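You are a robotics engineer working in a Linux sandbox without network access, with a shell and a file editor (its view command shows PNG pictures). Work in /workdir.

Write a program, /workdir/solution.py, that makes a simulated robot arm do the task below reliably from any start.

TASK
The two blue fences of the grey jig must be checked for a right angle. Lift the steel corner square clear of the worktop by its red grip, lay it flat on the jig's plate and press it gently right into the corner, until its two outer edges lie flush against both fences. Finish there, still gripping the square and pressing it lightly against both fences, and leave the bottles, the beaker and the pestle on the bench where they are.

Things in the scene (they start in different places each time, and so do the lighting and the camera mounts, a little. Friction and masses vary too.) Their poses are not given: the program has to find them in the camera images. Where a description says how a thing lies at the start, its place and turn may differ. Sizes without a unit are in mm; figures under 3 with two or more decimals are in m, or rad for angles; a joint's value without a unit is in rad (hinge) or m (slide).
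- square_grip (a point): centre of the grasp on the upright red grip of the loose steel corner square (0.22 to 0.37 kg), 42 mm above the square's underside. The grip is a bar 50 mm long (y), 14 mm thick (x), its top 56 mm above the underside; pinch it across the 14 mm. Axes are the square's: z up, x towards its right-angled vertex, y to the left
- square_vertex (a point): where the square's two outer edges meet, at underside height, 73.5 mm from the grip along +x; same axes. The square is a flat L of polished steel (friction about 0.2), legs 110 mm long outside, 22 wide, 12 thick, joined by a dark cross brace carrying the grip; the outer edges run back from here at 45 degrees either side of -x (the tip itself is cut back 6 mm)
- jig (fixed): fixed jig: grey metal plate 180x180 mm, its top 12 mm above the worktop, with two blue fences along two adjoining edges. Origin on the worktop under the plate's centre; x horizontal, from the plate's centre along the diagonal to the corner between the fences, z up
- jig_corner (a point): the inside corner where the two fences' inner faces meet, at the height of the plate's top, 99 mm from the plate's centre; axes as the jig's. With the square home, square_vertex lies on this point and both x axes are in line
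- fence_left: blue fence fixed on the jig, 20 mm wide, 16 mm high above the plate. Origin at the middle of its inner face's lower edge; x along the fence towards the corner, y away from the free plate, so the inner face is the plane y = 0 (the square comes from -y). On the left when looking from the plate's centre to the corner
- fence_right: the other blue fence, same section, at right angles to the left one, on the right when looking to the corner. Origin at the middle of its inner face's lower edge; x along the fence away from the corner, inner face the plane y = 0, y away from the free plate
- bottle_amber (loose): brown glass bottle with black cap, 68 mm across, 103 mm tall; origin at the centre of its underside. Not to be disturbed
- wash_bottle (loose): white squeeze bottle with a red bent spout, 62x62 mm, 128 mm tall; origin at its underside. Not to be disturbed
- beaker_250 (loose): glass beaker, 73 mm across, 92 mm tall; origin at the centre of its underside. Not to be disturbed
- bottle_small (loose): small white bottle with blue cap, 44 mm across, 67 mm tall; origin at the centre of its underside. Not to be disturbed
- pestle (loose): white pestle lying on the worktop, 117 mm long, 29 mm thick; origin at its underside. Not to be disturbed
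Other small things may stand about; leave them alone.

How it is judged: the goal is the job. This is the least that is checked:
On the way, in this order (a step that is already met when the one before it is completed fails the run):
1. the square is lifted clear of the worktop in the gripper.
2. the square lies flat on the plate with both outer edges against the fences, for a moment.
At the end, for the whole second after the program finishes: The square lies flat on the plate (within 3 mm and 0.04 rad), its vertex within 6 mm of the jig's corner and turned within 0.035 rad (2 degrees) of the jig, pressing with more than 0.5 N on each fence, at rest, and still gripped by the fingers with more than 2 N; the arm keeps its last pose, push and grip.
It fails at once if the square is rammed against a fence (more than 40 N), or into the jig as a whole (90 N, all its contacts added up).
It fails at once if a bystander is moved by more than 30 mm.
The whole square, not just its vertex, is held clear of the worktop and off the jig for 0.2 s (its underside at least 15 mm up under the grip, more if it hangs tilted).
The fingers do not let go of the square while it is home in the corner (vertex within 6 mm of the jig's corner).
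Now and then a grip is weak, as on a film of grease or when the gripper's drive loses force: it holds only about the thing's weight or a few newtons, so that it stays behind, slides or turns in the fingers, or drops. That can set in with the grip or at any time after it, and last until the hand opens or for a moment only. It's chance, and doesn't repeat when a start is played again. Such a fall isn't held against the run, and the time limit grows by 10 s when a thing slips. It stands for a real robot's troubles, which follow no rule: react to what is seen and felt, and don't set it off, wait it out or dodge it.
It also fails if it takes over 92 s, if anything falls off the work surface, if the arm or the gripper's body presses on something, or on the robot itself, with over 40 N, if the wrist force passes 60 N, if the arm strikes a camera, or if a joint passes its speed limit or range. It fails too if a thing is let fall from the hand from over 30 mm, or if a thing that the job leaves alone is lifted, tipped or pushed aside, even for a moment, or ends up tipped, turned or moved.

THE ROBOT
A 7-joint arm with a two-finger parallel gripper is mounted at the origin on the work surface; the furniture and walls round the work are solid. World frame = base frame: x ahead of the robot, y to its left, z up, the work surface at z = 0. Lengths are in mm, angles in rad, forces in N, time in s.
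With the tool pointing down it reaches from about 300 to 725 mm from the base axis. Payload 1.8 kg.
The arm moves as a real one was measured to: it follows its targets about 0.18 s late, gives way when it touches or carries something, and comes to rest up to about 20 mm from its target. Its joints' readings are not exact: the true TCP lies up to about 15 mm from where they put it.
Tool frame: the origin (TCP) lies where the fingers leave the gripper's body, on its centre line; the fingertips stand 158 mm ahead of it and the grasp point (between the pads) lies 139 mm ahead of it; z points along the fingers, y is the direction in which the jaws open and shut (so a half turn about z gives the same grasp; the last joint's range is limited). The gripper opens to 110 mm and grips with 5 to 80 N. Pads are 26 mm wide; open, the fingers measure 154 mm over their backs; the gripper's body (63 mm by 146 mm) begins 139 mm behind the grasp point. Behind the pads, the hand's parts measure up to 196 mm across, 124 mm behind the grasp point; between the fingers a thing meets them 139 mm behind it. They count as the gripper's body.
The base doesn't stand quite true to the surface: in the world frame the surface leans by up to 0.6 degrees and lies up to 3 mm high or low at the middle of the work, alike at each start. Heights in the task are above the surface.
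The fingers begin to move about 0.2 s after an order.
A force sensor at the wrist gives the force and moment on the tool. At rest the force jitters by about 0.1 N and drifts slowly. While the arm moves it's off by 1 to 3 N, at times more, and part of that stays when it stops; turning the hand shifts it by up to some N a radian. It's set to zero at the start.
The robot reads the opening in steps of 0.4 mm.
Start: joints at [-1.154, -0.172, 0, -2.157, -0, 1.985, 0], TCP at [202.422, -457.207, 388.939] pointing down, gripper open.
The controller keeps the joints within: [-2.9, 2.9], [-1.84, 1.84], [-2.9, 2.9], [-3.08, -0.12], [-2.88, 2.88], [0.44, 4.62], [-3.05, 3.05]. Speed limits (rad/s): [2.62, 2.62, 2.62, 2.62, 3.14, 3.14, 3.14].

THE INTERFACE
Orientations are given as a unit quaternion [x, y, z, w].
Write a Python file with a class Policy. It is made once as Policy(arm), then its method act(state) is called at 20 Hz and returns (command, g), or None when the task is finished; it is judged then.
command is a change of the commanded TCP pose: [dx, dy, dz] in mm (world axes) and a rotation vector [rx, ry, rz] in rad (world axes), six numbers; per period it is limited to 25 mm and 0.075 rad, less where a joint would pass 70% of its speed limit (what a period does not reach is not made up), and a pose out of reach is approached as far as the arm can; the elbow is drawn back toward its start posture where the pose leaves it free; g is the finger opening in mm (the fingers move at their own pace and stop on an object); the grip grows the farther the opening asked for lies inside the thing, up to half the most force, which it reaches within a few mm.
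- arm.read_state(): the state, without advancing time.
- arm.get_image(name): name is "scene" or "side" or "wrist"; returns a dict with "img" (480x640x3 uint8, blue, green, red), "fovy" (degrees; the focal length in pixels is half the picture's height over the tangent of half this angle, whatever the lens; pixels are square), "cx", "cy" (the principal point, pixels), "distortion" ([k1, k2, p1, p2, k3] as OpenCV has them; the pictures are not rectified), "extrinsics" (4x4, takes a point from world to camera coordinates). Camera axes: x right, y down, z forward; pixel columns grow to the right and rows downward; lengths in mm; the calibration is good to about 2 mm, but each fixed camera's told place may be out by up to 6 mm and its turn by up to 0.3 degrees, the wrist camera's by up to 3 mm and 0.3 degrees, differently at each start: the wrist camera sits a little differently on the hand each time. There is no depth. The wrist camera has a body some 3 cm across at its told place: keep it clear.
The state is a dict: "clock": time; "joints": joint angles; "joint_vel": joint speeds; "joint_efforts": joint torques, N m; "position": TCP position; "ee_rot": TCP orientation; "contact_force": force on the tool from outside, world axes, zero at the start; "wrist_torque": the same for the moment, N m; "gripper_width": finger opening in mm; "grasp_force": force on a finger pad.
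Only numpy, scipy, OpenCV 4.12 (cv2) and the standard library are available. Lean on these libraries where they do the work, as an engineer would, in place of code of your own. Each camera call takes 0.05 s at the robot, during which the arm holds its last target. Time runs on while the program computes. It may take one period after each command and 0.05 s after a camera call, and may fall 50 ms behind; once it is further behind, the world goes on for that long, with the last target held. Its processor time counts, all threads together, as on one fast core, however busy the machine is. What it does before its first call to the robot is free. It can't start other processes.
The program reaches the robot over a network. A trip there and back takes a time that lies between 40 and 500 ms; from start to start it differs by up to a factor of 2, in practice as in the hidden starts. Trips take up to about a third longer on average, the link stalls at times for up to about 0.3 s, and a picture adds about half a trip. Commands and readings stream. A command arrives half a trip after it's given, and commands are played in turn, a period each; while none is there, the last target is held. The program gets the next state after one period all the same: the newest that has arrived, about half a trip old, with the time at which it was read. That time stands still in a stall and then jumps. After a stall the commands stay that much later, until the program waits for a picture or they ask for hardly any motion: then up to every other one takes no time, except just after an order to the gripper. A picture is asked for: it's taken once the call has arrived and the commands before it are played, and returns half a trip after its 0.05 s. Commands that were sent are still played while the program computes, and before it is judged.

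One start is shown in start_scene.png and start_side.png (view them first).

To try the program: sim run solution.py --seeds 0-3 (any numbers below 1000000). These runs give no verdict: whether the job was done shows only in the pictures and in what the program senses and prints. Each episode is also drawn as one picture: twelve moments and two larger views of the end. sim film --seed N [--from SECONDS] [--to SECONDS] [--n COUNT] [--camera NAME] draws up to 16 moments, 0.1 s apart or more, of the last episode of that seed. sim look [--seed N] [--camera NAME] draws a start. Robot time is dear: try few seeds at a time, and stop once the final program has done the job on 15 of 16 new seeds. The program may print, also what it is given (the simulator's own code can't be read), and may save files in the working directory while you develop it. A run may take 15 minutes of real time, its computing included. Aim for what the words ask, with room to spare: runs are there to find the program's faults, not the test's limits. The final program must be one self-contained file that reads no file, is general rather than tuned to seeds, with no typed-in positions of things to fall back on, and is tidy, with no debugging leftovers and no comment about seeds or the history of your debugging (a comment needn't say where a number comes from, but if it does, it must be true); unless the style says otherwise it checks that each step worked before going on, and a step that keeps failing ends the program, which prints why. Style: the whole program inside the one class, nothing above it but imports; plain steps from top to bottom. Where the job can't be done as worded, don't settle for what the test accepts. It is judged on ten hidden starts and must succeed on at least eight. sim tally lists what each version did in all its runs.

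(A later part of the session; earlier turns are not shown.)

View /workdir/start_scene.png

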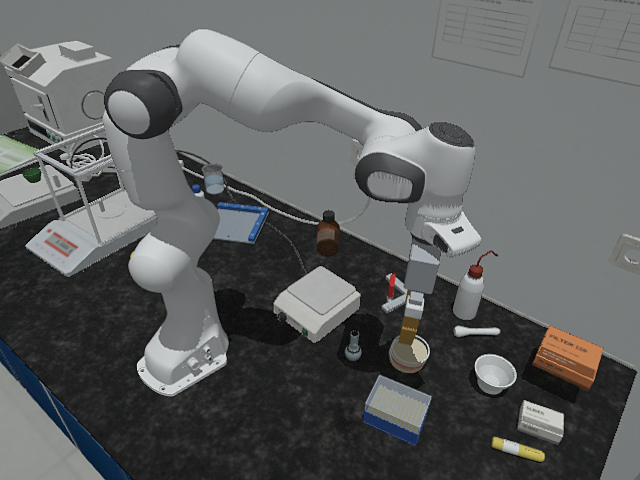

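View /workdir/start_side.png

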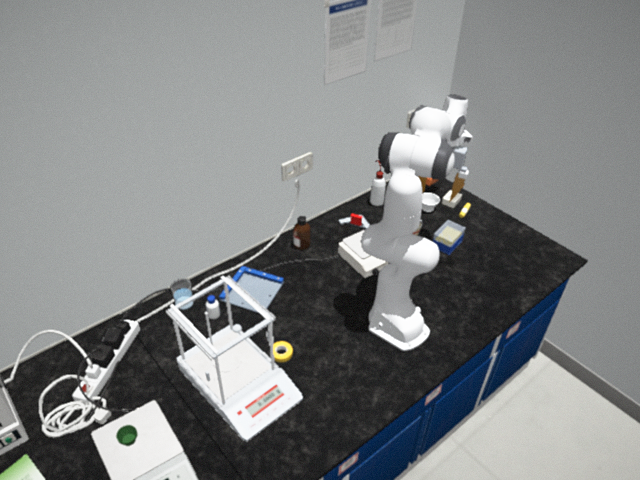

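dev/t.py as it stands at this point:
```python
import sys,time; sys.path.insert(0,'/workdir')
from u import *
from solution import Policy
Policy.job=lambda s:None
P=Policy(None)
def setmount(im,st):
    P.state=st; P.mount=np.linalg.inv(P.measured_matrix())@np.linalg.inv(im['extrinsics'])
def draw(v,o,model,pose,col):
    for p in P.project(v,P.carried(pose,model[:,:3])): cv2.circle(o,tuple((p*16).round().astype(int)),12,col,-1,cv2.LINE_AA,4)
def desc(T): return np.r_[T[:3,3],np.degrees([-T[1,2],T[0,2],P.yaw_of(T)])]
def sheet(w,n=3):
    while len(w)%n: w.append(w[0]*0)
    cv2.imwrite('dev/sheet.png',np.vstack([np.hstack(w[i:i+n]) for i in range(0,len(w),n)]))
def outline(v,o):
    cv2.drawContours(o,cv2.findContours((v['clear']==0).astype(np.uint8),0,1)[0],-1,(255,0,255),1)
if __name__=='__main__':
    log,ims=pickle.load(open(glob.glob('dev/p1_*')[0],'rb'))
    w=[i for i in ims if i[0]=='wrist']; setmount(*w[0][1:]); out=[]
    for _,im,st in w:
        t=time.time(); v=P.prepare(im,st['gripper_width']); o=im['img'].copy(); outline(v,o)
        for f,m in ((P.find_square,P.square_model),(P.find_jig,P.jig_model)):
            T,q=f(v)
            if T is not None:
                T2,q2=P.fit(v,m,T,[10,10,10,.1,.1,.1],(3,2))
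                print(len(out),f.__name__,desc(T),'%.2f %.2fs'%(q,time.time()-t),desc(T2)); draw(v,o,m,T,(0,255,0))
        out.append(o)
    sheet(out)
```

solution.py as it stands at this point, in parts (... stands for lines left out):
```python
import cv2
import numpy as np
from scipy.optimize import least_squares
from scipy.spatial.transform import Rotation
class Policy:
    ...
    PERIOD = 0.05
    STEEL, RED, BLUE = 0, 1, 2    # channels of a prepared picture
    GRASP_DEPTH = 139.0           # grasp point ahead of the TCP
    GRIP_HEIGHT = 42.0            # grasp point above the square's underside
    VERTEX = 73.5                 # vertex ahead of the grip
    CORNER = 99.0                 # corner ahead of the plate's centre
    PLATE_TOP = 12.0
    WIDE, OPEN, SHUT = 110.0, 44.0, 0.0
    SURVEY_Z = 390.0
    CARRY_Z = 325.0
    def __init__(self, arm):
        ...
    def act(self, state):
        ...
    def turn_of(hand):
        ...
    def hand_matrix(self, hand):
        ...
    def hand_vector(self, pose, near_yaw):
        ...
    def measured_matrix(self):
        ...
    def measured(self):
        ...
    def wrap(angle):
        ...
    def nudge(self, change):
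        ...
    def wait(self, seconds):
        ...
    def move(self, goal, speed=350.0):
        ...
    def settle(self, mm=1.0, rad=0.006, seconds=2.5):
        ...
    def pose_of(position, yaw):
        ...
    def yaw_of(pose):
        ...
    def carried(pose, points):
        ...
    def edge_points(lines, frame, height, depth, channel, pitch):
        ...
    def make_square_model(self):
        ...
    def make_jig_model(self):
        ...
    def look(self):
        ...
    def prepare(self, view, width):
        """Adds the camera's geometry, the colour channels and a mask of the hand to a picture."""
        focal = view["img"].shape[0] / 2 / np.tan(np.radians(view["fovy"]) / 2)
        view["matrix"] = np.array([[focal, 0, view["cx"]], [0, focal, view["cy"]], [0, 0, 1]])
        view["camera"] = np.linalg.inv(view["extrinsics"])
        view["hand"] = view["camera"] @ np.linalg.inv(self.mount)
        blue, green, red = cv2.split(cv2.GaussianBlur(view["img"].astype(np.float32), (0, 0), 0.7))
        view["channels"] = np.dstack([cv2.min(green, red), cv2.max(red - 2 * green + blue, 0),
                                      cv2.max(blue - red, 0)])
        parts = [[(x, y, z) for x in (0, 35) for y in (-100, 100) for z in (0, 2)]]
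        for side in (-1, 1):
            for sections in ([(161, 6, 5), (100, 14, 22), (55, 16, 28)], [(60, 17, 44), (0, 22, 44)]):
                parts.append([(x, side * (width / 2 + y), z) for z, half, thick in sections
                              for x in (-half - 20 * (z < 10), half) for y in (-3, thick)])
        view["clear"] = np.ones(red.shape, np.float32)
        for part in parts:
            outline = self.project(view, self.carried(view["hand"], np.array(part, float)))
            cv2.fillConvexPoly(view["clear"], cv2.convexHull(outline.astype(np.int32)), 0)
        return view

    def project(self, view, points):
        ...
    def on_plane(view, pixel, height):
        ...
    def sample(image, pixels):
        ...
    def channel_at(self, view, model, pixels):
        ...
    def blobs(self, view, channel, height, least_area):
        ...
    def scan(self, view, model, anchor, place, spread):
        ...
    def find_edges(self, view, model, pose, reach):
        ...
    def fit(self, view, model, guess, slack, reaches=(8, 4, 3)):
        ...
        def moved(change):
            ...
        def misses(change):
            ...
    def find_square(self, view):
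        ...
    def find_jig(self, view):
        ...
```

```bash
cd /workdir; cat > dev/job.txt <<'E'
    # ------------------------------------------------------------------ the job

    def job(self):
        self.command = self.hand_vector(self.measured_matrix(), 0.0)
        self.goal = self.command.copy()
        self.mount = np.linalg.inv(self.arm.get_image("wrist")["extrinsics"] @ self.measured_matrix())
        yield from self.survey()
        yield from self.grasp()
        yield from self.lift()
        yield from self.carry()
        yield from self.lay_down()
        yield from self.press_home()

    def survey(self):
        """Swings the wrist camera over the bench until it has seen both the square and the jig."""
        self.square = self.jig = None
        for bearing in (-0.55, 0.45, 0.0, 0.8, -0.9):
            yield from self.move(np.array([410 * np.cos(bearing), 410 * np.sin(bearing), self.SURVEY_Z, 0, 0, bearing]))
            yield from self.wait(0.4)
            view = self.look()
            if self.square is None:
                pose, share = self.find_square(view)
                self.square = pose if share > 0.55 else None
            if self.jig is None:
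                pose, share = self.find_jig(view)
                self.jig = pose if share > 0.55 else None
            if self.square is not None and self.jig is not None:
                return

    def grasp_yaw(self):
        options = []
        for side in (-np.pi / 2, np.pi / 2):
            bearings = np.array([np.arctan2(p[1, 3], p[0, 3]) for p in (self.square, self.jig)])
            twists = self.wrap(np.array([self.yaw_of(self.square), self.yaw_of(self.jig)]) + side - bearings)
            cost = abs(twists[0] - twists[1]) + 0.5 * abs(twists[0]) + 20 * max(np.abs(twists).max() - 2.6, 0)
            options.append((cost, bearings[0] + twists[0]))
        return min(options)[1]

    def grasp(self):
        yaw = self.grasp_yaw()
        back = -40 * np.array([np.cos(yaw), np.sin(yaw)])
        self.opening = self.OPEN
        yield from self.move(np.r_[self.square[:2, 3] + back, self.CARRY_Z, 0, 0, yaw])
        yield from self.wait(0.5)
        self.square, share = self.fit(self.look(), self.square_model, self.square, [10, 10, 10, .01, .01, .1], (14, 7, 3))
        height = self.square[2, 3] + self.GRIP_HEIGHT + self.GRASP_DEPTH
        yield from self.move(np.r_[self.square[:2, 3], height + 50, 0, 0, yaw], 200)
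        yield from self.settle(2, 0.012)
        self.square, share = self.fit(self.look(), self.square_model, self.square, [5, 5, 2, .01, .01, .05])
        yaw += self.wrap(2 * (self.yaw_of(self.square) + np.pi / 2 - yaw)) / 2
        yield from self.move(np.r_[self.square[:2, 3], height, 0, 0, yaw], 80)
        yield from self.settle()
        self.look()
        self.opening = self.SHUT
        yield from self.wait(1.2)
        view = self.look()
        pose, share = self.fit(view, self.square_model, self.square, [5, 5, 1, .005, .005, .05], (10, 5, 3))
        self.in_hand = np.linalg.inv(view["hand"]) @ pose

    def lift(self):
        yield from self.move(self.goal + [0, 0, 40, 0, 0, 0], 80)
        yield from self.wait(0.5)
        view = self.look()
        self.fit(view, self.square_model, view["hand"] @ self.in_hand, [2, 2, 2, .03, .03, .03])
        yield from self.move(np.r_[self.goal[:2], self.CARRY_Z, self.goal[3:]], 200)

    def hand_for(self, short, above):
        pose = self.jig @ self.pose_of([-self.VERTEX - short, 0, above], 0) @ np.linalg.inv(self.in_hand)
        return self.hand_vector(pose, np.arctan2(pose[1, 3], pose[0, 3]))

    def carry(self):
        goal = self.hand_for(18, 30)
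        yield from self.move(np.r_[goal[:2], self.CARRY_Z, goal[3:]])
        yield from self.move(goal, 200)
        yield from self.settle(2, 0.012)
        view = self.look()
        self.fit(view, self.square_model, view["hand"] @ self.in_hand, [2, 2, 2, .03, .03, .03])
        self.jig, share = self.fit(view, self.jig_model, self.jig, [6, 6, 2, .005, .005, .03], (14, 7, 3))

    def wrench(self):
        return np.r_[self.state["contact_force"], self.state["wrist_torque"]]

    def lay_down(self):
        yield from self.move(self.hand_for(15, 10), 60)
        yield from self.settle()
        yield from self.wait(0.3)
        readings = []
        for _ in range(6):
            readings.append(self.wrench())
            yield np.zeros(6)
        self.tare = np.mean(readings, 0)

    def press_home(self):
        x = self.jig[:3, 0]
        for seconds, down, push in ((4, 8, None), (5, 4, 8)):
            for _ in range(int(seconds / self.PERIOD)):
                load = self.wrench() - self.tare
                rate = 1.5 * (self.goal - self.measured())
                rate[2] = np.clip(1.5 * (load[2] - down), -12, 12)
                if push:
                    rate[:2] = 1.3 * (load[:2] + push * x[:2])
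                yield self.nudge(rate * self.PERIOD)
            self.look()
        yield from self.wait(1.5)
E
python3 - <<'E'
s=open('/workdir/solution.py').read()
s=s.replace("    #JOB\n",open('/workdir/dev/job.txt').read())
s=s.replace('''        parts = [[(x, y, z) for x in (0, 35) for y in (-100, 100) for z in (0, 2)]]
        for side in (-1, 1):
            for sections in ([(161, 6, 5), (100, 14, 22), (55, 16, 28)], [(60, 17, 44), (0, 22, 44)]):
                parts.append([(x, side * (width / 2 + y), z) for z, half, thick in sections
                              for x in (-half - 20 * (z < 10), half) for y in (-3, thick)])
''','''        parts = [[(x, y, 0) for x in (0, 26) for y in (-100, 100)]]
        for side in (-1, 1):
            for sections in ([(160, 13, 4), (100, 16, 24), (35, 16, 28)], [(38, 18, 50), (0, 18, 50)]):
                parts.append([(x, side * (width / 2 + y), z) for z, half, thick in sections
                              for x in (-half, half) for y in (-2, thick)])
''')
open('/workdir/solution.py','w').write(s)
E
cat > dev/wrap.txt <<'E'


import pickle, sys
np.set_printoptions(precision=2, suppress=True, linewidth=170)
Base = Policy
class Policy(Base):
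    def __init__(s, arm):
        s.log, s.views, s.fits = [], [], []
        Base.__init__(s, arm)
    def act(s, st):
        try:
            out = Base.act(s, st)
        except BaseException:
            s.dump(); raise
        g, names = s.steps, []
        while g is not None and hasattr(g, 'gi_code'):
            names.append(g.gi_code.co_name); g = g.gi_yieldfrom
        s.log.append(dict(st=st, cmd=s.command.copy(), goal=s.goal.copy(), meas=s.measured(), step='/'.join(names[1:]), g=s.opening, tare=getattr(s, 'tare', None)))
        if out is None: s.dump()
        return out
    def dump(s):
        import time
        name = '/workdir/dev/logs/%d.pkl' % (time.time() * 1000)
        pickle.dump(dict(log=s.log, views=s.views, fits=s.fits, mount=s.mount, jig=s.jig), open(name, 'wb')); print(name)
    def prepare(s, view, width):
        s.views.append((dict(view), width, s.state['clock']))
        return Base.prepare(s, view, width)
    def fit(s, view, model, *a, **k):
        T, q = Base.fit(s, view, model, *a, **k)
        kind = 'jig' if (model[:, 7] == 2).any() else 'sq'
        s.fits.append((len(s.views) - 1, kind, T, q))
        H = np.linalg.inv(view['hand']) @ T
        print('  %.1f v%d' % (s.state['clock'], len(s.views) - 1), kind, np.r_[T[:3, 3], np.degrees([-T[1, 2], T[0, 2], s.yaw_of(T)])], '%.2f' % q, 'hand', np.r_[H[:3, 3], np.degrees([H[1, 2], H[0, 2], s.yaw_of(H)])])
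        return T, q
E
mkdir -p dev/logs; cat > dev/go.sh <<'E'
cd /workdir; cat solution.py dev/wrap.txt $2 > dev/logged.py; sim run dev/logged.py --seeds $1
E
cat > dev/show.py <<'E'
from t import *
f=sys.argv[1] if sys.argv[1]!='-' else sorted(glob.glob('dev/logs/*'))[-1]
d=pickle.load(open(f,'rb')); P.mount=d['mount']; out=[]
for i,(im,w,t) in enumerate(d['views']):
    v=P.prepare(im,w); o=im['img'].copy(); outline(v,o)
    for k,kind,T,q in d['fits']:
        if k==i: draw(v,o,P.jig_model if kind=='jig' else P.square_model,T,(0,255,0) if kind=='sq' else (0,0,255))
    cv2.putText(o,'%d %.1f'%(i,t),(5,470),0,.7,(0,255,255),2); out.append(o)
if len(sys.argv)>2: out=[out[int(k)] for k in sys.argv[2].split(',')]
sheet(out)
E
cat > dev/tr.py <<'E'
from t import *
f=sys.argv[1] if sys.argv[1]!='-' else sorted(glob.glob('dev/logs/*'))[-1]
d=pickle.load(open(f,'rb')); t0,t1,k=float(sys.argv[2]),float(sys.argv[3]),int(sys.argv[4])
Rj=P.pose_of([0,0,0],P.yaw_of(d['jig']))[:3,:3]
def j(v,a=57.3): return ' '.join('%6.1f'%x for x in v[:3]@Rj)+' |'+' '.join('%5.2f'%x for x in v[3:]@Rj*a)
print('jig axes: meas-goal | cmd-meas | wrench')
for l in d['log'][::k]:
    st=l['st']
    if t0<=st['clock']<=t1:
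        w=np.r_[st['contact_force'],st['wrist_torque']]-(0 if l['tare'] is None else l['tare'])
        print('%5.2f %-20s'%(st['clock'],l['step'][-20:]),'z%.1f'%l['meas'][2],j(l['meas']-l['goal']),'||',j(l['cmd']-l['meas']),'||',j(w,1),'w%.1f f%.1f'%(st['gripper_width'],st['grasp_force']))
E
bash dev/go.sh 1; python3 dev/show.py -; python3 dev/tr.py - 12 99 4
```

View /workdir/dev/sheet.png

```text
seed 1: ran (34.8 s, 0.12 s of it while the program computed)
  peaks (forces smoothed over 0.04 s; joint_speed as a share of its limit): {'wrist_N': 6.85, 'joint_speed': 0.3}
  printed:
      1.8 v0 sq [ 496.99 -224.13    2.29   -0.61   -0.42   41.69] 0.88 hand [119.2  -73.34 387.02   0.24  -0.2  -73.98]
      1.8 v0 jig [ 141.53 -489.17    5.82   -0.     -0.   -162.95] 0.11 hand [-39.62 340.64 386.01   0.53   0.47 130.66]
      1.8 v0 jig [ 422.9    54.31   27.12    0.05   -0.16 -140.33] 0.08 hand [ -91.99 -268.87  358.63    0.66    0.37  108.04]
      4.4 v1 jig [512.17 203.28  10.31  -0.43  -0.1   20.13] 1.00 hand [147.14  42.97 375.05  -0.9   -0.43   5.03]
      6.9 v2 sq [ 500.01 -222.68    2.78   -0.77   -0.43   41.67] 1.00 hand [ 48.    -2.38 319.04  -0.36  -1.4  -89.02]
      8.9 v3 sq [ 500.41 -221.18    2.22   -0.68   -0.31   41.85] 0.63 hand [ -0.52  -2.49 230.48   0.11  -0.55 -90.54]
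      12.8 v5 sq [ 500.13 -220.2     2.33   -0.73   -0.3    42.01] 0.40 hand [ -1.41  -1.   180.57  -0.16  -0.71 -90.06]
      14.3 v6 sq [ 503.99 -221.44   31.9    -2.36   -1.18   42.05] 0.41 hand [ -1.35  -0.95 179.75  -1.14  -1.54 -90.11]
      19.4 v7 sq [429.95 173.79  39.07   0.39  -1.04  20.01] 0.41 hand [ -2.22  -1.08 182.09   0.4   -0.13 -90.07]
      19.4 v7 jig [512.   209.2    9.94  -0.37  -0.56  20.59] 0.65 hand [ -7.45 -89.92 212.32  -0.3   -0.68 -90.65]
    /workdir/dev/logs/1799216918505.pkl
seed 1 drawn, picture: /workdir/pics/film_3_1.png
1 run
jig axes: meas-goal | cmd-meas | wrench
12.09 grasp/wait           z182.9    0.0   -0.4   -0.9 |-0.10  0.11  0.12 ||   -1.7    0.4   -0.1 | 0.39 -1.24  0.44 ||    1.1    0.8    1.2 | 0.16  0.05  0.02 w12.1 f40.0
12.29 grasp/wait           z182.9   -0.0   -0.4   -0.9 |-0.09  0.10  0.12 ||   -1.7    0.4   -0.1 | 0.39 -1.23  0.45 ||    0.9    0.7    1.1 | 0.09  0.15  0.01 w12.1 f40.0
12.49 grasp/wait           z182.9   -0.0   -0.4   -0.9 |-0.08  0.10  0.12 ||   -1.7    0.4   -0.0 | 0.38 -1.22  0.45 ||    0.8    0.7    1.3 | 0.08  0.18  0.03 w12.1 f40.0
12.69 grasp/wait           z182.9   -0.0   -0.4   -0.9 |-0.08  0.09  0.12 ||   -1.7    0.4   -0.0 | 0.38 -1.22  0.45 ||    0.7    0.8    1.5 | 0.10  0.20  0.03 w12.1 f40.0
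13.10 lift/move            z182.9   -0.1   -0.4  -40.9 |-0.07  0.08  0.11 ||   -1.6    0.5    1.5 | 0.36 -1.21  0.45 ||    0.7    0.8    1.6 | 0.10  0.24  0.02 w12.1 f40.0
13.29 lift/move            z182.9   -0.1   -0.5  -40.9 |-0.07  0.08  0.11 ||   -1.6    0.5   12.3 | 0.36 -1.21  0.46 ||    0.6    0.8    1.6 | 0.10  0.23  0.04 w12.1 f40.0
13.50 lift/move            z183.0   -0.1   -0.5  -40.8 |-0.07  0.07  0.11 ||   -1.6    0.5   27.5 | 0.37 -1.20  0.46 ||    1.2    0.2   -2.5 |-0.13 -0.01  0.04 w12.1 f40.0
13.70 lift/move            z185.8    0.5   -1.0  -38.0 |-0.27 -0.15  0.11 ||   -2.2    1.0   35.5 | 0.57 -0.98  0.45 ||    0.9    0.6   -4.8 | 0.04  0.07  0.04 w12.1 f40.0
13.90 lift/wait            z197.9    1.0   -1.3  -25.9 |-0.63 -0.56  0.11 ||   -2.7    1.4   25.0 | 0.93 -0.57  0.46 ||    1.3    0.4   -3.6 | 0.01  0.06  0.02 w12.1 f40.0
14.10 lift/wait            z209.5    0.5   -0.8  -14.2 |-0.77 -0.75  0.10 ||   -2.2    0.8   13.3 | 1.07 -0.38  0.46 ||    1.1    0.8   -2.7 | 0.02  0.07  0.02 w12.1 f40.0
14.29 lift/wait            z211.7    0.5   -0.7  -12.1 |-0.81 -0.80  0.11 ||   -2.2    0.8   11.2 | 1.11 -0.33  0.46 ||    1.2    0.9   -3.4 | 0.04  0.10  0.02 w12.1 f40.0
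14.68 lift/move            z211.6    0.4   -0.7 -113.4 |-0.78 -0.78  0.10 ||   -2.1    0.7   26.1 | 1.08 -0.35  0.46 ||    1.1    0.7   -3.6 | 0.03  0.08  0.02 w12.1 f40.0
14.90 lift/move            z212.3    0.1   -0.4 -112.7 |-0.68 -0.68  0.10 ||   -1.8    0.4   61.2 | 0.98 -0.45  0.46 ||    1.1    0.6   -4.5 | 0.01  0.07  0.01 w12.1 f40.0
15.10 lift/move            z229.4    0.4   -0.6  -95.6 |-0.25 -0.29  0.09 ||   -2.1    0.7   79.9 | 0.55 -0.84  0.47 ||    0.3    0.0   -4.6 |-0.01  0.10  0.00 w12.1 f40.0
15.29 lift/move            z268.2    1.9   -2.1  -56.8 |-0.25 -0.38  0.09 ||   -3.6    2.2   55.9 | 0.55 -0.75  0.48 ||    0.7    1.2   -4.1 |-0.02  0.03  0.03 w12.1 f40.0
15.49 carry/move           z305.1  -66.1 -393.5  -19.9 |-0.88 -0.72 21.86 ||   -1.1   13.4   19.0 | 0.91 -0.30 -0.19 ||    1.0    0.4   -1.9 | 0.00  0.08  0.02 w12.1 f40.0
15.70 carry/move           z316.4  -66.6 -391.3   -8.6 |-1.01 -0.89 21.98 ||    5.4   45.3    7.7 | 1.07 -0.15 -2.20 ||    0.4    0.3   -3.2 |-0.01  0.13  0.02 w12.1 f40.0
15.89 carry/move           z314.4  -63.1 -384.9  -10.6 |-0.76 -0.67 22.24 ||   10.8   91.0    9.7 | 0.85 -0.38 -5.35 ||    0.8   -0.7   -3.8 |-0.20  0.09  0.03 w12.1 f40.0
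16.10 carry/move           z310.6  -53.6 -355.5  -14.4 |-0.21 -0.12 20.43 ||   12.3  125.5   13.5 | 0.34 -0.94 -7.09 ||   -0.6   -1.5   -4.6 |-0.30  0.09 -0.00 w12.1 f40.0
16.29 carry/move           z311.4  -40.1 -302.1  -13.6 | 0.18  0.18 17.77 ||   10.5  140.2   12.7 | 0.00 -1.26 -8.22 ||    1.6    0.0   -3.3 |-0.18 -0.01  0.03 w12.1 f40.0
16.50 carry/move           z314.1  -26.7 -229.1  -10.9 | 0.31  0.29 14.26 ||    8.1  131.2    9.9 |-0.08 -1.39 -8.25 ||    0.3   -0.1   -4.0 |-0.05 -0.05  0.01 w12.1 f40.0
16.70 carry/move           z315.6  -17.2 -156.9   -9.4 | 0.22  0.36 10.62 ||    7.6  111.1    8.5 | 0.05 -1.47 -7.51 ||    1.2    0.8   -3.8 | 0.02 -0.05  0.02 w12.1 f40.0
16.90 carry/move           z316.0   -9.9  -91.5   -9.0 |-0.01  0.37  7.18 ||    6.1   79.7    8.1 | 0.30 -1.50 -5.96 ||    1.1    0.3   -3.8 | 0.11 -0.05 -0.00 w12.1 f40.0
17.10 carry/move           z315.8   -4.6  -40.3   -9.2 |-0.23  0.40  4.41 ||    2.9   40.3    8.3 | 0.53 -1.52 -3.84 ||    0.7    1.6   -3.6 | 0.18 -0.14 -0.00 w12.1 f40.0
17.30 carry/move           z314.9   -3.5   -9.1   94.0 |-0.42  0.50  2.61 ||    1.8    9.1   -4.4 | 0.72 -1.62 -2.04 ||    0.3    0.7   -4.2 | 0.22 -0.04  0.00 w12.1 f40.0
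17.49 carry/move           z314.9   -3.6    1.1   94.0 |-0.42  0.49  1.95 ||    1.9   -1.1  -38.1 | 0.72 -1.62 -1.38 ||    0.3    0.5   -3.5 | 0.11 -0.04  0.00 w12.1 f40.0
17.69 carry/move           z308.4   -3.5    0.4   87.4 |-0.11  0.22  1.60 ||    1.8   -0.4  -67.7 | 0.41 -1.35 -1.04 ||    0.6    0.5   -2.0 |-0.05 -0.04  0.00 w12.1 f40.0
17.90 carry/move           z276.0   -4.2   -0.4   55.0 | 0.20 -0.15  1.35 ||    2.5    0.4  -55.1 | 0.10 -0.97 -0.79 ||    0.9    0.3   -2.8 |-0.05 -0.03 -0.02 w12.1 f40.0
18.09 carry/settle/wait    z238.2   -5.8   -0.1   17.2 | 0.32  0.22  1.30 ||    4.1    0.2  -18.1 |-0.02 -1.34 -0.74 ||    0.8   -0.8   -4.4 |-0.06 -0.01 -0.01 w12.1 f40.0
18.30 carry/settle/wait    z213.4   -5.9    0.0   -7.5 | 0.66  0.87  1.28 ||    4.1   -0.0    6.6 |-0.36 -2.00 -0.72 ||    0.6    0.2   -4.8 |-0.07 -0.06  0.00 w12.1 f40.0
18.50 carry/settle         z210.4   -5.5   -0.1  -10.5 | 0.72  0.95  1.28 ||    4.8    0.2   11.5 |-0.55 -2.25 -0.95 ||   -0.1    0.1   -3.5 |-0.06 -0.10 -0.02 w12.1 f40.0
18.68 carry/settle         z210.6   -5.4    0.3  -10.4 | 0.68  0.90  1.30 ||    6.6   -0.3   15.1 |-0.77 -2.53 -1.43 ||    0.1   -0.0   -3.5 |-0.06 -0.07  0.01 w12.1 f40.0
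18.90 carry/settle         z211.0   -4.8    0.3   -9.9 | 0.50  0.77  1.03 ||    7.9   -0.4   18.4 |-0.79 -2.70 -1.58 ||   -0.2   -0.3   -3.4 |-0.05 -0.05  0.00 w12.1 f40.0
19.10 carry/settle         z213.3   -2.7    0.2   -7.6 | 0.25  0.44  0.59 ||    7.1   -0.5   19.2 |-0.67 -2.59 -1.42 ||   -0.0    0.0   -3.9 |-0.03 -0.06 -0.01 w12.1 f40.0
19.30 carry/settle         z216.9   -0.1    0.1   -4.0 | 0.03 -0.05  0.20 ||    5.0   -0.4   17.5 |-0.49 -2.15 -1.15 ||    0.1   -0.2   -4.0 |-0.02 -0.03  0.02 w12.1 f40.0
19.75 lay_down/move        z222.0   -1.0   -5.1   22.1 |-0.05 -0.25 -0.64 ||    2.6    0.1   11.6 |-0.30 -1.49 -0.75 ||   -0.5   -0.2   -3.5 |-0.02  0.01 -0.01 w12.1 f40.0
19.95 lay_down/move        z222.2   -1.0   -5.1   22.3 |-0.06 -0.28 -0.65 ||    4.0    2.3    2.2 |-0.34 -1.65 -0.55 ||   -0.3   -0.1   -3.6 | 0.00  0.03 -0.01 w12.1 f40.0
20.15 lay_down/move        z222.2   -1.0   -4.6   22.4 |-0.20 -0.29 -0.59 ||    5.5    3.9   -6.9 |-0.25 -1.84 -0.41 ||   -0.5   -0.1   -3.5 |-0.02  0.04 -0.01 w12.1 f40.0
20.35 lay_down/settle/wait z219.1   -0.1   -2.3   19.2 |-0.40 -0.38 -0.42 ||    4.8    2.0   -5.2 |-0.06 -1.78 -0.55 ||   -0.0    0.1   -3.3 | 0.03  0.02  0.00 w12.1 f40.0
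20.55 lay_down/settle/wait z211.1    1.4   -0.1   11.2 |-0.38 -0.37 -0.28 ||    3.4   -0.2    2.8 |-0.08 -1.79 -0.69 ||    0.0   -0.0   -3.4 | 0.04  0.02  0.01 w12.1 f40.0
20.75 lay_down/settle      z207.7    1.3   -0.3    7.8 |-0.35 -0.18 -0.26 ||    3.3    0.0    5.5 |-0.08 -1.97 -0.68 ||   -0.3   -0.2   -3.5 | 0.02  0.01 -0.00 w12.1 f40.0
20.95 lay_down/settle      z207.8    1.4   -0.6    7.9 |-0.36 -0.21 -0.26 ||    2.7    0.5    2.6 | 0.06 -1.87 -0.59 ||   -0.3   -0.2   -3.4 | 0.02  0.03 -0.02 w12.1 f40.0
21.15 lay_down/settle      z207.7    1.5   -0.4    7.9 |-0.34 -0.23 -0.25 ||    2.1    0.5   -0.2 | 0.17 -1.76 -0.51 ||   -0.2   -0.2   -3.5 | 0.03  0.02 -0.02 w12.1 f40.0
21.35 lay_down/settle      z206.1    1.6   -0.2    6.3 |-0.30 -0.23 -0.23 ||    1.4    0.4   -1.2 | 0.25 -1.68 -0.45 ||   -0.2    0.1   -3.3 | 0.00  0.00  0.01 w12.1 f40.0
21.55 lay_down/settle      z203.0    1.2   -0.1    3.1 |-0.25 -0.13 -0.23 ||    1.3    0.3    0.4 | 0.29 -1.72 -0.37 ||   -0.0    0.3   -3.2 | 0.02  0.01  0.00 w12.1 f40.0
21.75 lay_down/wait        z200.2    0.7    0.0    0.4 |-0.21 -0.01 -0.23 ||    1.6    0.2    2.7 | 0.31 -1.82 -0.30 ||   -0.1   -0.1   -3.5 | 0.00  0.01 -0.01 w12.1 f40.0
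21.95 lay_down/wait        z198.9    0.4    0.0   -1.0 |-0.19  0.05 -0.23 ||    1.9    0.2    4.0 | 0.29 -1.88 -0.30 ||   -0.1    0.1   -3.5 | 0.02 -0.01 -0.01 w12.1 f40.0
22.15 lay_down             z198.7    0.3    0.0   -1.1 |-0.19  0.06 -0.23 ||    2.0    0.2    4.2 | 0.29 -1.89 -0.30 ||   -0.1    0.1   -3.5 |-0.00  0.00  0.01 w12.1 f40.0
22.34 press_home           z198.7    0.3    0.0   -1.1 |-0.18  0.05 -0.23 ||    2.0    0.2    3.6 | 0.30 -1.89 -0.28 ||    0.0    0.0    0.0 |-0.01  0.02 -0.01 w12.1 f40.0
22.54 press_home           z198.7    0.3    0.0   -1.1 |-0.18  0.05 -0.23 ||    1.9    0.2    1.2 | 0.35 -1.90 -0.22 ||    0.0    0.1    0.1 | 0.00 -0.00 -0.00 w12.1 f40.0
22.75 press_home           z198.0    0.2    0.1   -1.8 |-0.17 -0.02 -0.23 ||    1.8    0.2   -0.4 | 0.39 -1.83 -0.15 ||    0.2   -0.1    0.1 |-0.01 -0.00  0.02 w12.1 f40.0
22.95 press_home           z195.7   -0.0    0.1   -4.2 |-0.15 -0.04 -0.23 ||    2.1    0.1   -0.4 | 0.42 -1.80 -0.07 ||    0.4    0.2    0.6 |-0.01 -0.01  0.02 w12.1 f40.0
23.15 press_home           z193.3   -0.1    0.1   -6.6 |-0.12 -0.05 -0.24 ||    2.2    0.1   -0.1 | 0.43 -1.79  0.01 ||   -0.8    0.1    2.9 | 0.07  0.12  0.01 w12.1 f40.0
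23.35 press_home           z193.2    0.4    0.1   -6.7 |-0.12 -0.19 -0.24 ||    1.6    0.1   -1.8 | 0.46 -1.59  0.08 ||   -0.7   -0.0    2.6 | 0.05  0.08  0.02 w12.1 f40.0
23.55 press_home           z193.0    0.7    0.1   -6.9 |-0.11 -0.31 -0.25 ||    1.1    0.0   -3.1 | 0.49 -1.39  0.16 ||   -0.6    0.0    3.6 | 0.07  0.15  0.02 w12.1 f40.0
23.75 press_home           z192.9    0.8    0.1   -6.9 |-0.11 -0.33 -0.25 ||    0.8    0.0   -4.2 | 0.52 -1.27  0.23 ||   -0.7    0.1    4.6 | 0.08  0.25  0.01 w12.1 f40.0
23.95 press_home           z192.9    0.7    0.1   -6.9 |-0.11 -0.33 -0.25 ||    0.6   -0.0   -5.0 | 0.55 -1.17  0.30 ||   -0.8    0.2    5.4 | 0.07  0.29 -0.01 w12.1 f40.0
24.14 press_home           z192.9    0.7    0.1   -7.0 |-0.11 -0.33 -0.24 ||    0.4   -0.0   -5.7 | 0.59 -1.08  0.38 ||   -0.9    0.1    5.8 | 0.07  0.32 -0.01 w12.1 f40.0
24.35 press_home           z192.9    0.7    0.1   -7.0 |-0.11 -0.33 -0.24 ||    0.2   -0.1   -6.2 | 0.62 -0.98  0.45 ||   -1.0    0.0    6.4 | 0.07  0.31 -0.02 w12.1 f40.0
24.54 press_home           z192.9    0.7    0.1   -7.0 |-0.11 -0.33 -0.24 ||   -0.0   -0.1   -6.6 | 0.65 -0.89  0.52 ||   -1.0    0.0    6.7 | 0.05  0.32 -0.01 w12.1 f40.0
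24.75 press_home           z192.9    0.7    0.1   -7.0 |-0.11 -0.32 -0.24 ||   -0.2   -0.1   -6.9 | 0.69 -0.79  0.59 ||   -1.0    0.1    7.0 | 0.06  0.36  0.00 w12.1 f40.0
24.95 press_home           z192.9    0.7    0.1   -7.0 |-0.11 -0.32 -0.24 ||   -0.4   -0.2   -7.1 | 0.72 -0.69  0.67 ||   -1.1    0.0    7.3 | 0.06  0.35 -0.02 w12.1 f40.0
25.15 press_home           z192.9    0.7    0.1   -7.0 |-0.11 -0.32 -0.24 ||   -0.7   -0.2   -7.3 | 0.75 -0.60  0.74 ||   -1.1   -0.0    7.6 | 0.06  0.34  0.01 w12.1 f40.0
25.34 press_home           z192.9    0.7    0.1   -7.0 |-0.11 -0.32 -0.24 ||   -0.9   -0.2   -7.4 | 0.79 -0.50  0.81 ||   -1.1    0.0    7.6 | 0.04  0.34 -0.02 w12.1 f40.0
25.54 press_home           z192.8    0.7    0.1   -7.0 |-0.11 -0.32 -0.24 ||   -1.1   -0.2   -7.5 | 0.82 -0.41  0.88 ||   -1.1   -0.0    7.7 | 0.06  0.34 -0.01 w12.1 f40.0
25.75 press_home           z192.8    0.7    0.1   -7.0 |-0.11 -0.32 -0.23 ||   -1.3   -0.3   -7.6 | 0.86 -0.31  0.94 ||   -1.0    0.1    7.8 | 0.05  0.33 -0.02 w12.1 f40.0
25.95 press_home           z192.8    0.7    0.1   -7.0 |-0.11 -0.32 -0.20 ||   -1.5   -0.3   -7.6 | 0.89 -0.22  0.97 ||   -0.9    0.2    8.1 | 0.09  0.34 -0.05 w12.1 f40.0
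26.14 press_home           z192.8    0.7    0.1   -7.0 |-0.11 -0.32 -0.14 ||   -1.7   -0.3   -7.6 | 0.92 -0.12  0.97 ||   -0.6    0.0    7.6 | 0.13  0.19 -0.08 w12.1 f40.0
26.35 press_home           z192.8    0.7    0.1   -7.1 |-0.11 -0.32 -0.08 ||   -1.4   -0.3   -7.5 | 0.96 -0.03  0.94 ||   -0.2    0.1    7.5 | 0.11  0.10 -0.05 w12.1 f40.0
26.76 press_home           z192.8    0.7    0.0   -7.1 |-0.11 -0.32 -0.01 ||    0.7   -0.2   -6.4 | 0.99  0.07  0.87 ||   -0.0    0.2    7.4 | 0.14 -0.00 -0.09 w12.1 f40.0
26.97 press_home           z192.8    0.7    0.0   -7.1 |-0.11 -0.32  0.01 ||    2.7   -0.2   -5.4 | 1.03  0.16  0.85 ||   -0.1    0.2    7.3 | 0.17  0.01 -0.08 w12.1 f40.0
27.16 press_home           z192.8    0.7    0.0   -7.1 |-0.11 -0.32  0.02 ||    4.8   -0.1   -4.4 | 1.06  0.26  0.83 ||    0.1    0.2    7.3 | 0.16  0.01 -0.09 w12.1 f40.0
27.37 press_home           z192.8    0.7    0.0   -7.0 |-0.11 -0.32  0.05 ||    6.9   -0.0   -3.5 | 1.09  0.36  0.79 ||   -0.2    0.3    6.8 | 0.17  0.06 -0.03 w12.1 f40.0
27.57 press_home           z192.9    0.9   -0.0   -7.0 |-0.11 -0.33  0.14 ||    8.5    0.0   -2.6 | 1.13  0.46  0.67 ||   -1.5    0.2    7.1 | 0.13  0.43 -0.00 w12.1 f40.0
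27.77 press_home           z192.9    1.8   -0.1   -7.0 |-0.11 -0.36  0.21 ||    9.3    0.2   -1.7 | 1.16  0.59  0.54 ||   -1.7    0.1    7.0 | 0.10  0.54 -0.01 w12.1 f40.0
27.97 press_home           z192.9    3.6   -0.2   -7.0 |-0.10 -0.40  0.22 ||    9.1    0.3   -0.9 | 1.18  0.75  0.47 ||   -1.4    0.3    6.4 | 0.08  0.49  0.01 w12.1 f40.0
28.17 press_home           z192.9    5.6   -0.2   -6.9 |-0.10 -0.36  0.21 ||    9.0    0.4   -0.3 | 1.21  0.82  0.42 ||   -1.1    0.2    5.6 | 0.07  0.37  0.02 w12.1 f40.0
28.35 press_home           z192.9    7.3   -0.3   -6.9 |-0.09 -0.30  0.19 ||    9.0    0.4    0.1 | 1.23  0.86  0.38 ||   -0.8   -0.3    5.1 | 0.06  0.26  0.04 w12.1 f40.0
28.57 press_home           z193.0    9.4   -0.4   -6.9 |-0.09 -0.21  0.17 ||    8.8    0.4    0.3 | 1.25  0.85  0.34 ||   -1.2   -0.3    4.5 | 0.08  0.18 -0.00 w12.1 f40.0
28.76 press_home           z193.0   11.2   -0.5   -6.9 |-0.09 -0.13  0.15 ||    8.8    0.4    0.4 | 1.28  0.81  0.31 ||   -1.0   -0.0    4.4 | 0.08  0.13  0.02 w12.1 f40.0
28.97 press_home           z193.1   13.2   -0.6   -6.8 |-0.08 -0.05  0.13 ||    8.7    0.6    0.4 | 1.30  0.76  0.29 ||   -0.9    0.0    4.0 | 0.05  0.11  0.02 w12.1 f40.0
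29.17 press_home           z193.2   14.4   -0.6   -6.7 |-0.07  0.12  0.11 ||    9.2    0.6    0.5 | 1.31  0.57  0.28 ||   -1.3    0.5    4.7 | 0.12  0.32 -0.04 w12.1 f40.0
29.37 press_home           z193.3   15.3   -0.5   -6.6 |-0.03  0.28  0.05 ||    9.9    0.7    0.6 | 1.29  0.35  0.32 ||   -2.1    0.6    5.1 | 0.13  0.47 -0.06 w12.1 f40.0
29.56 press_home           z193.5   16.0   -0.4   -6.4 |-0.02  0.44  0.03 ||   10.7    0.7    0.8 | 1.28  0.08  0.32 ||   -2.3    0.3    5.4 | 0.14  0.63 -0.02 w12.1 f40.0
29.77 press_home           z193.5   16.5   -0.4   -6.3 |-0.01  0.58  0.02 ||   11.5    0.8    1.2 | 1.28 -0.23  0.33 ||   -3.5    0.3    5.6 | 0.09  0.87 -0.05 w12.1 f40.0
29.94 press_home           z193.6   16.7   -0.4   -6.3 |-0.01  0.66  0.02 ||   12.4    0.8    1.7 | 1.28 -0.49  0.33 ||   -3.9    0.1    5.8 | 0.07  0.99 -0.02 w12.1 f40.0
30.16 press_home           z193.6   16.9   -0.4   -6.3 |-0.01  0.71  0.02 ||   13.1    0.8    2.2 | 1.29 -0.75  0.32 ||   -4.7    0.1    5.8 | 0.05  1.19 -0.03 w12.1 f40.0
30.36 press_home           z193.6   16.9   -0.4   -6.2 |-0.01  0.71  0.02 ||   13.8    0.8    2.7 | 1.29 -0.97  0.32 ||   -5.0    0.1    5.7 | 0.05  1.31 -0.03 w12.1 f40.0
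30.56 press_home           z193.7   17.0   -0.4   -6.2 |-0.01  0.71  0.02 ||   14.5    0.9    3.2 | 1.30 -1.18  0.32 ||   -5.3    0.1    5.6 | 0.06  1.45 -0.02 w12.1 f40.0
30.77 press_home           z193.7   17.0   -0.4   -6.2 |-0.01  0.71  0.02 ||   15.2    0.9    3.6 | 1.30 -1.39  0.31 ||   -5.5    0.1    5.2 | 0.05  1.52 -0.04 w12.1 f40.0
30.94 press_home           z193.7   17.0   -0.4   -6.2 |-0.01  0.71  0.02 ||   15.8    0.9    3.9 | 1.30 -1.61  0.31 ||   -5.6    0.1    5.1 | 0.05  1.57 -0.01 w12.1 f40.0
31.17 press_home           z193.7   17.0   -0.4   -6.2 |-0.01  0.71  0.01 ||   16.4    0.9    4.2 | 1.31 -1.81  0.30 ||   -5.8    0.1    5.0 | 0.03  1.65 -0.03 w12.1 f40.0
31.36 press_home           z193.7   17.0   -0.4   -6.2 |-0.01  0.70  0.01 ||   16.9    1.0    4.6 | 1.31 -2.02  0.30 ||   -6.1    0.0    5.1 | 0.03  1.72 -0.01 w12.1 f40.0
31.56 press_home/wait      z193.7   17.1   -0.4   -6.1 |-0.01  0.70  0.01 ||   17.3    1.0    4.8 | 1.31 -2.18  0.30 ||   -6.2    0.0    5.1 | 0.03  1.82 -0.03 w12.1 f40.0
32.08 press_home/wait      z193.7   17.1   -0.4   -6.1 |-0.01  0.70  0.01 ||   17.3    1.0    4.8 | 1.31 -2.18  0.30 ||   -6.6    0.0    5.1 | 0.02  1.89 -0.03 w12.1 f40.0
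32.29 press_home/wait      z193.7   17.1   -0.4   -6.1 |-0.01  0.70  0.01 ||   17.3    1.0    4.8 | 1.31 -2.18  0.30 ||   -6.7    0.0    5.2 | 0.03  1.91  0.01 w12.1 f40.0
32.48 press_home/wait      z193.7   17.1   -0.4   -6.1 |-0.01  0.70  0.01 ||   17.3    1.0    4.8 | 1.31 -2.18  0.30 ||   -6.7    0.0    5.1 | 0.00  1.92 -0.00 w12.1 f40.0
32.67 press_home/wait      z193.7   17.1   -0.4   -6.1 |-0.01  0.70  0.01 ||   17.3    1.0    4.8 | 1.31 -2.18  0.30 ||   -6.8    0.1    5.1 | 0.00  1.91 -0.02 w12.1 f40.0
32.89 press_home/wait      z193.7   17.1   -0.4   -6.1 |-0.01  0.70  0.01 ||   17.3    1.0    4.8 | 1.31 -2.18  0.30 ||   -6.7    0.0    5.2 | 0.02  1.90 -0.01 w12.1 f40.0
33.09 press_home/wait      z193.7   17.1   -0.4   -6.1 |-0.01  0.70  0.01 ||   17.3    1.0    4.8 | 1.31 -2.18  0.30 ||   -6.7   -0.0    5.2 | 0.02  1.91 -0.00 w12.1 f40.0
33.28 press_home/wait      z193.7   17.1   -0.4   -6.1 |-0.01  0.70  0.01 ||   17.3    1.0    4.8 | 1.31 -2.18  0.30 ||   -6.7    0.0    5.1 | 0.02  1.93 -0.02 w12.1 f40.0
```

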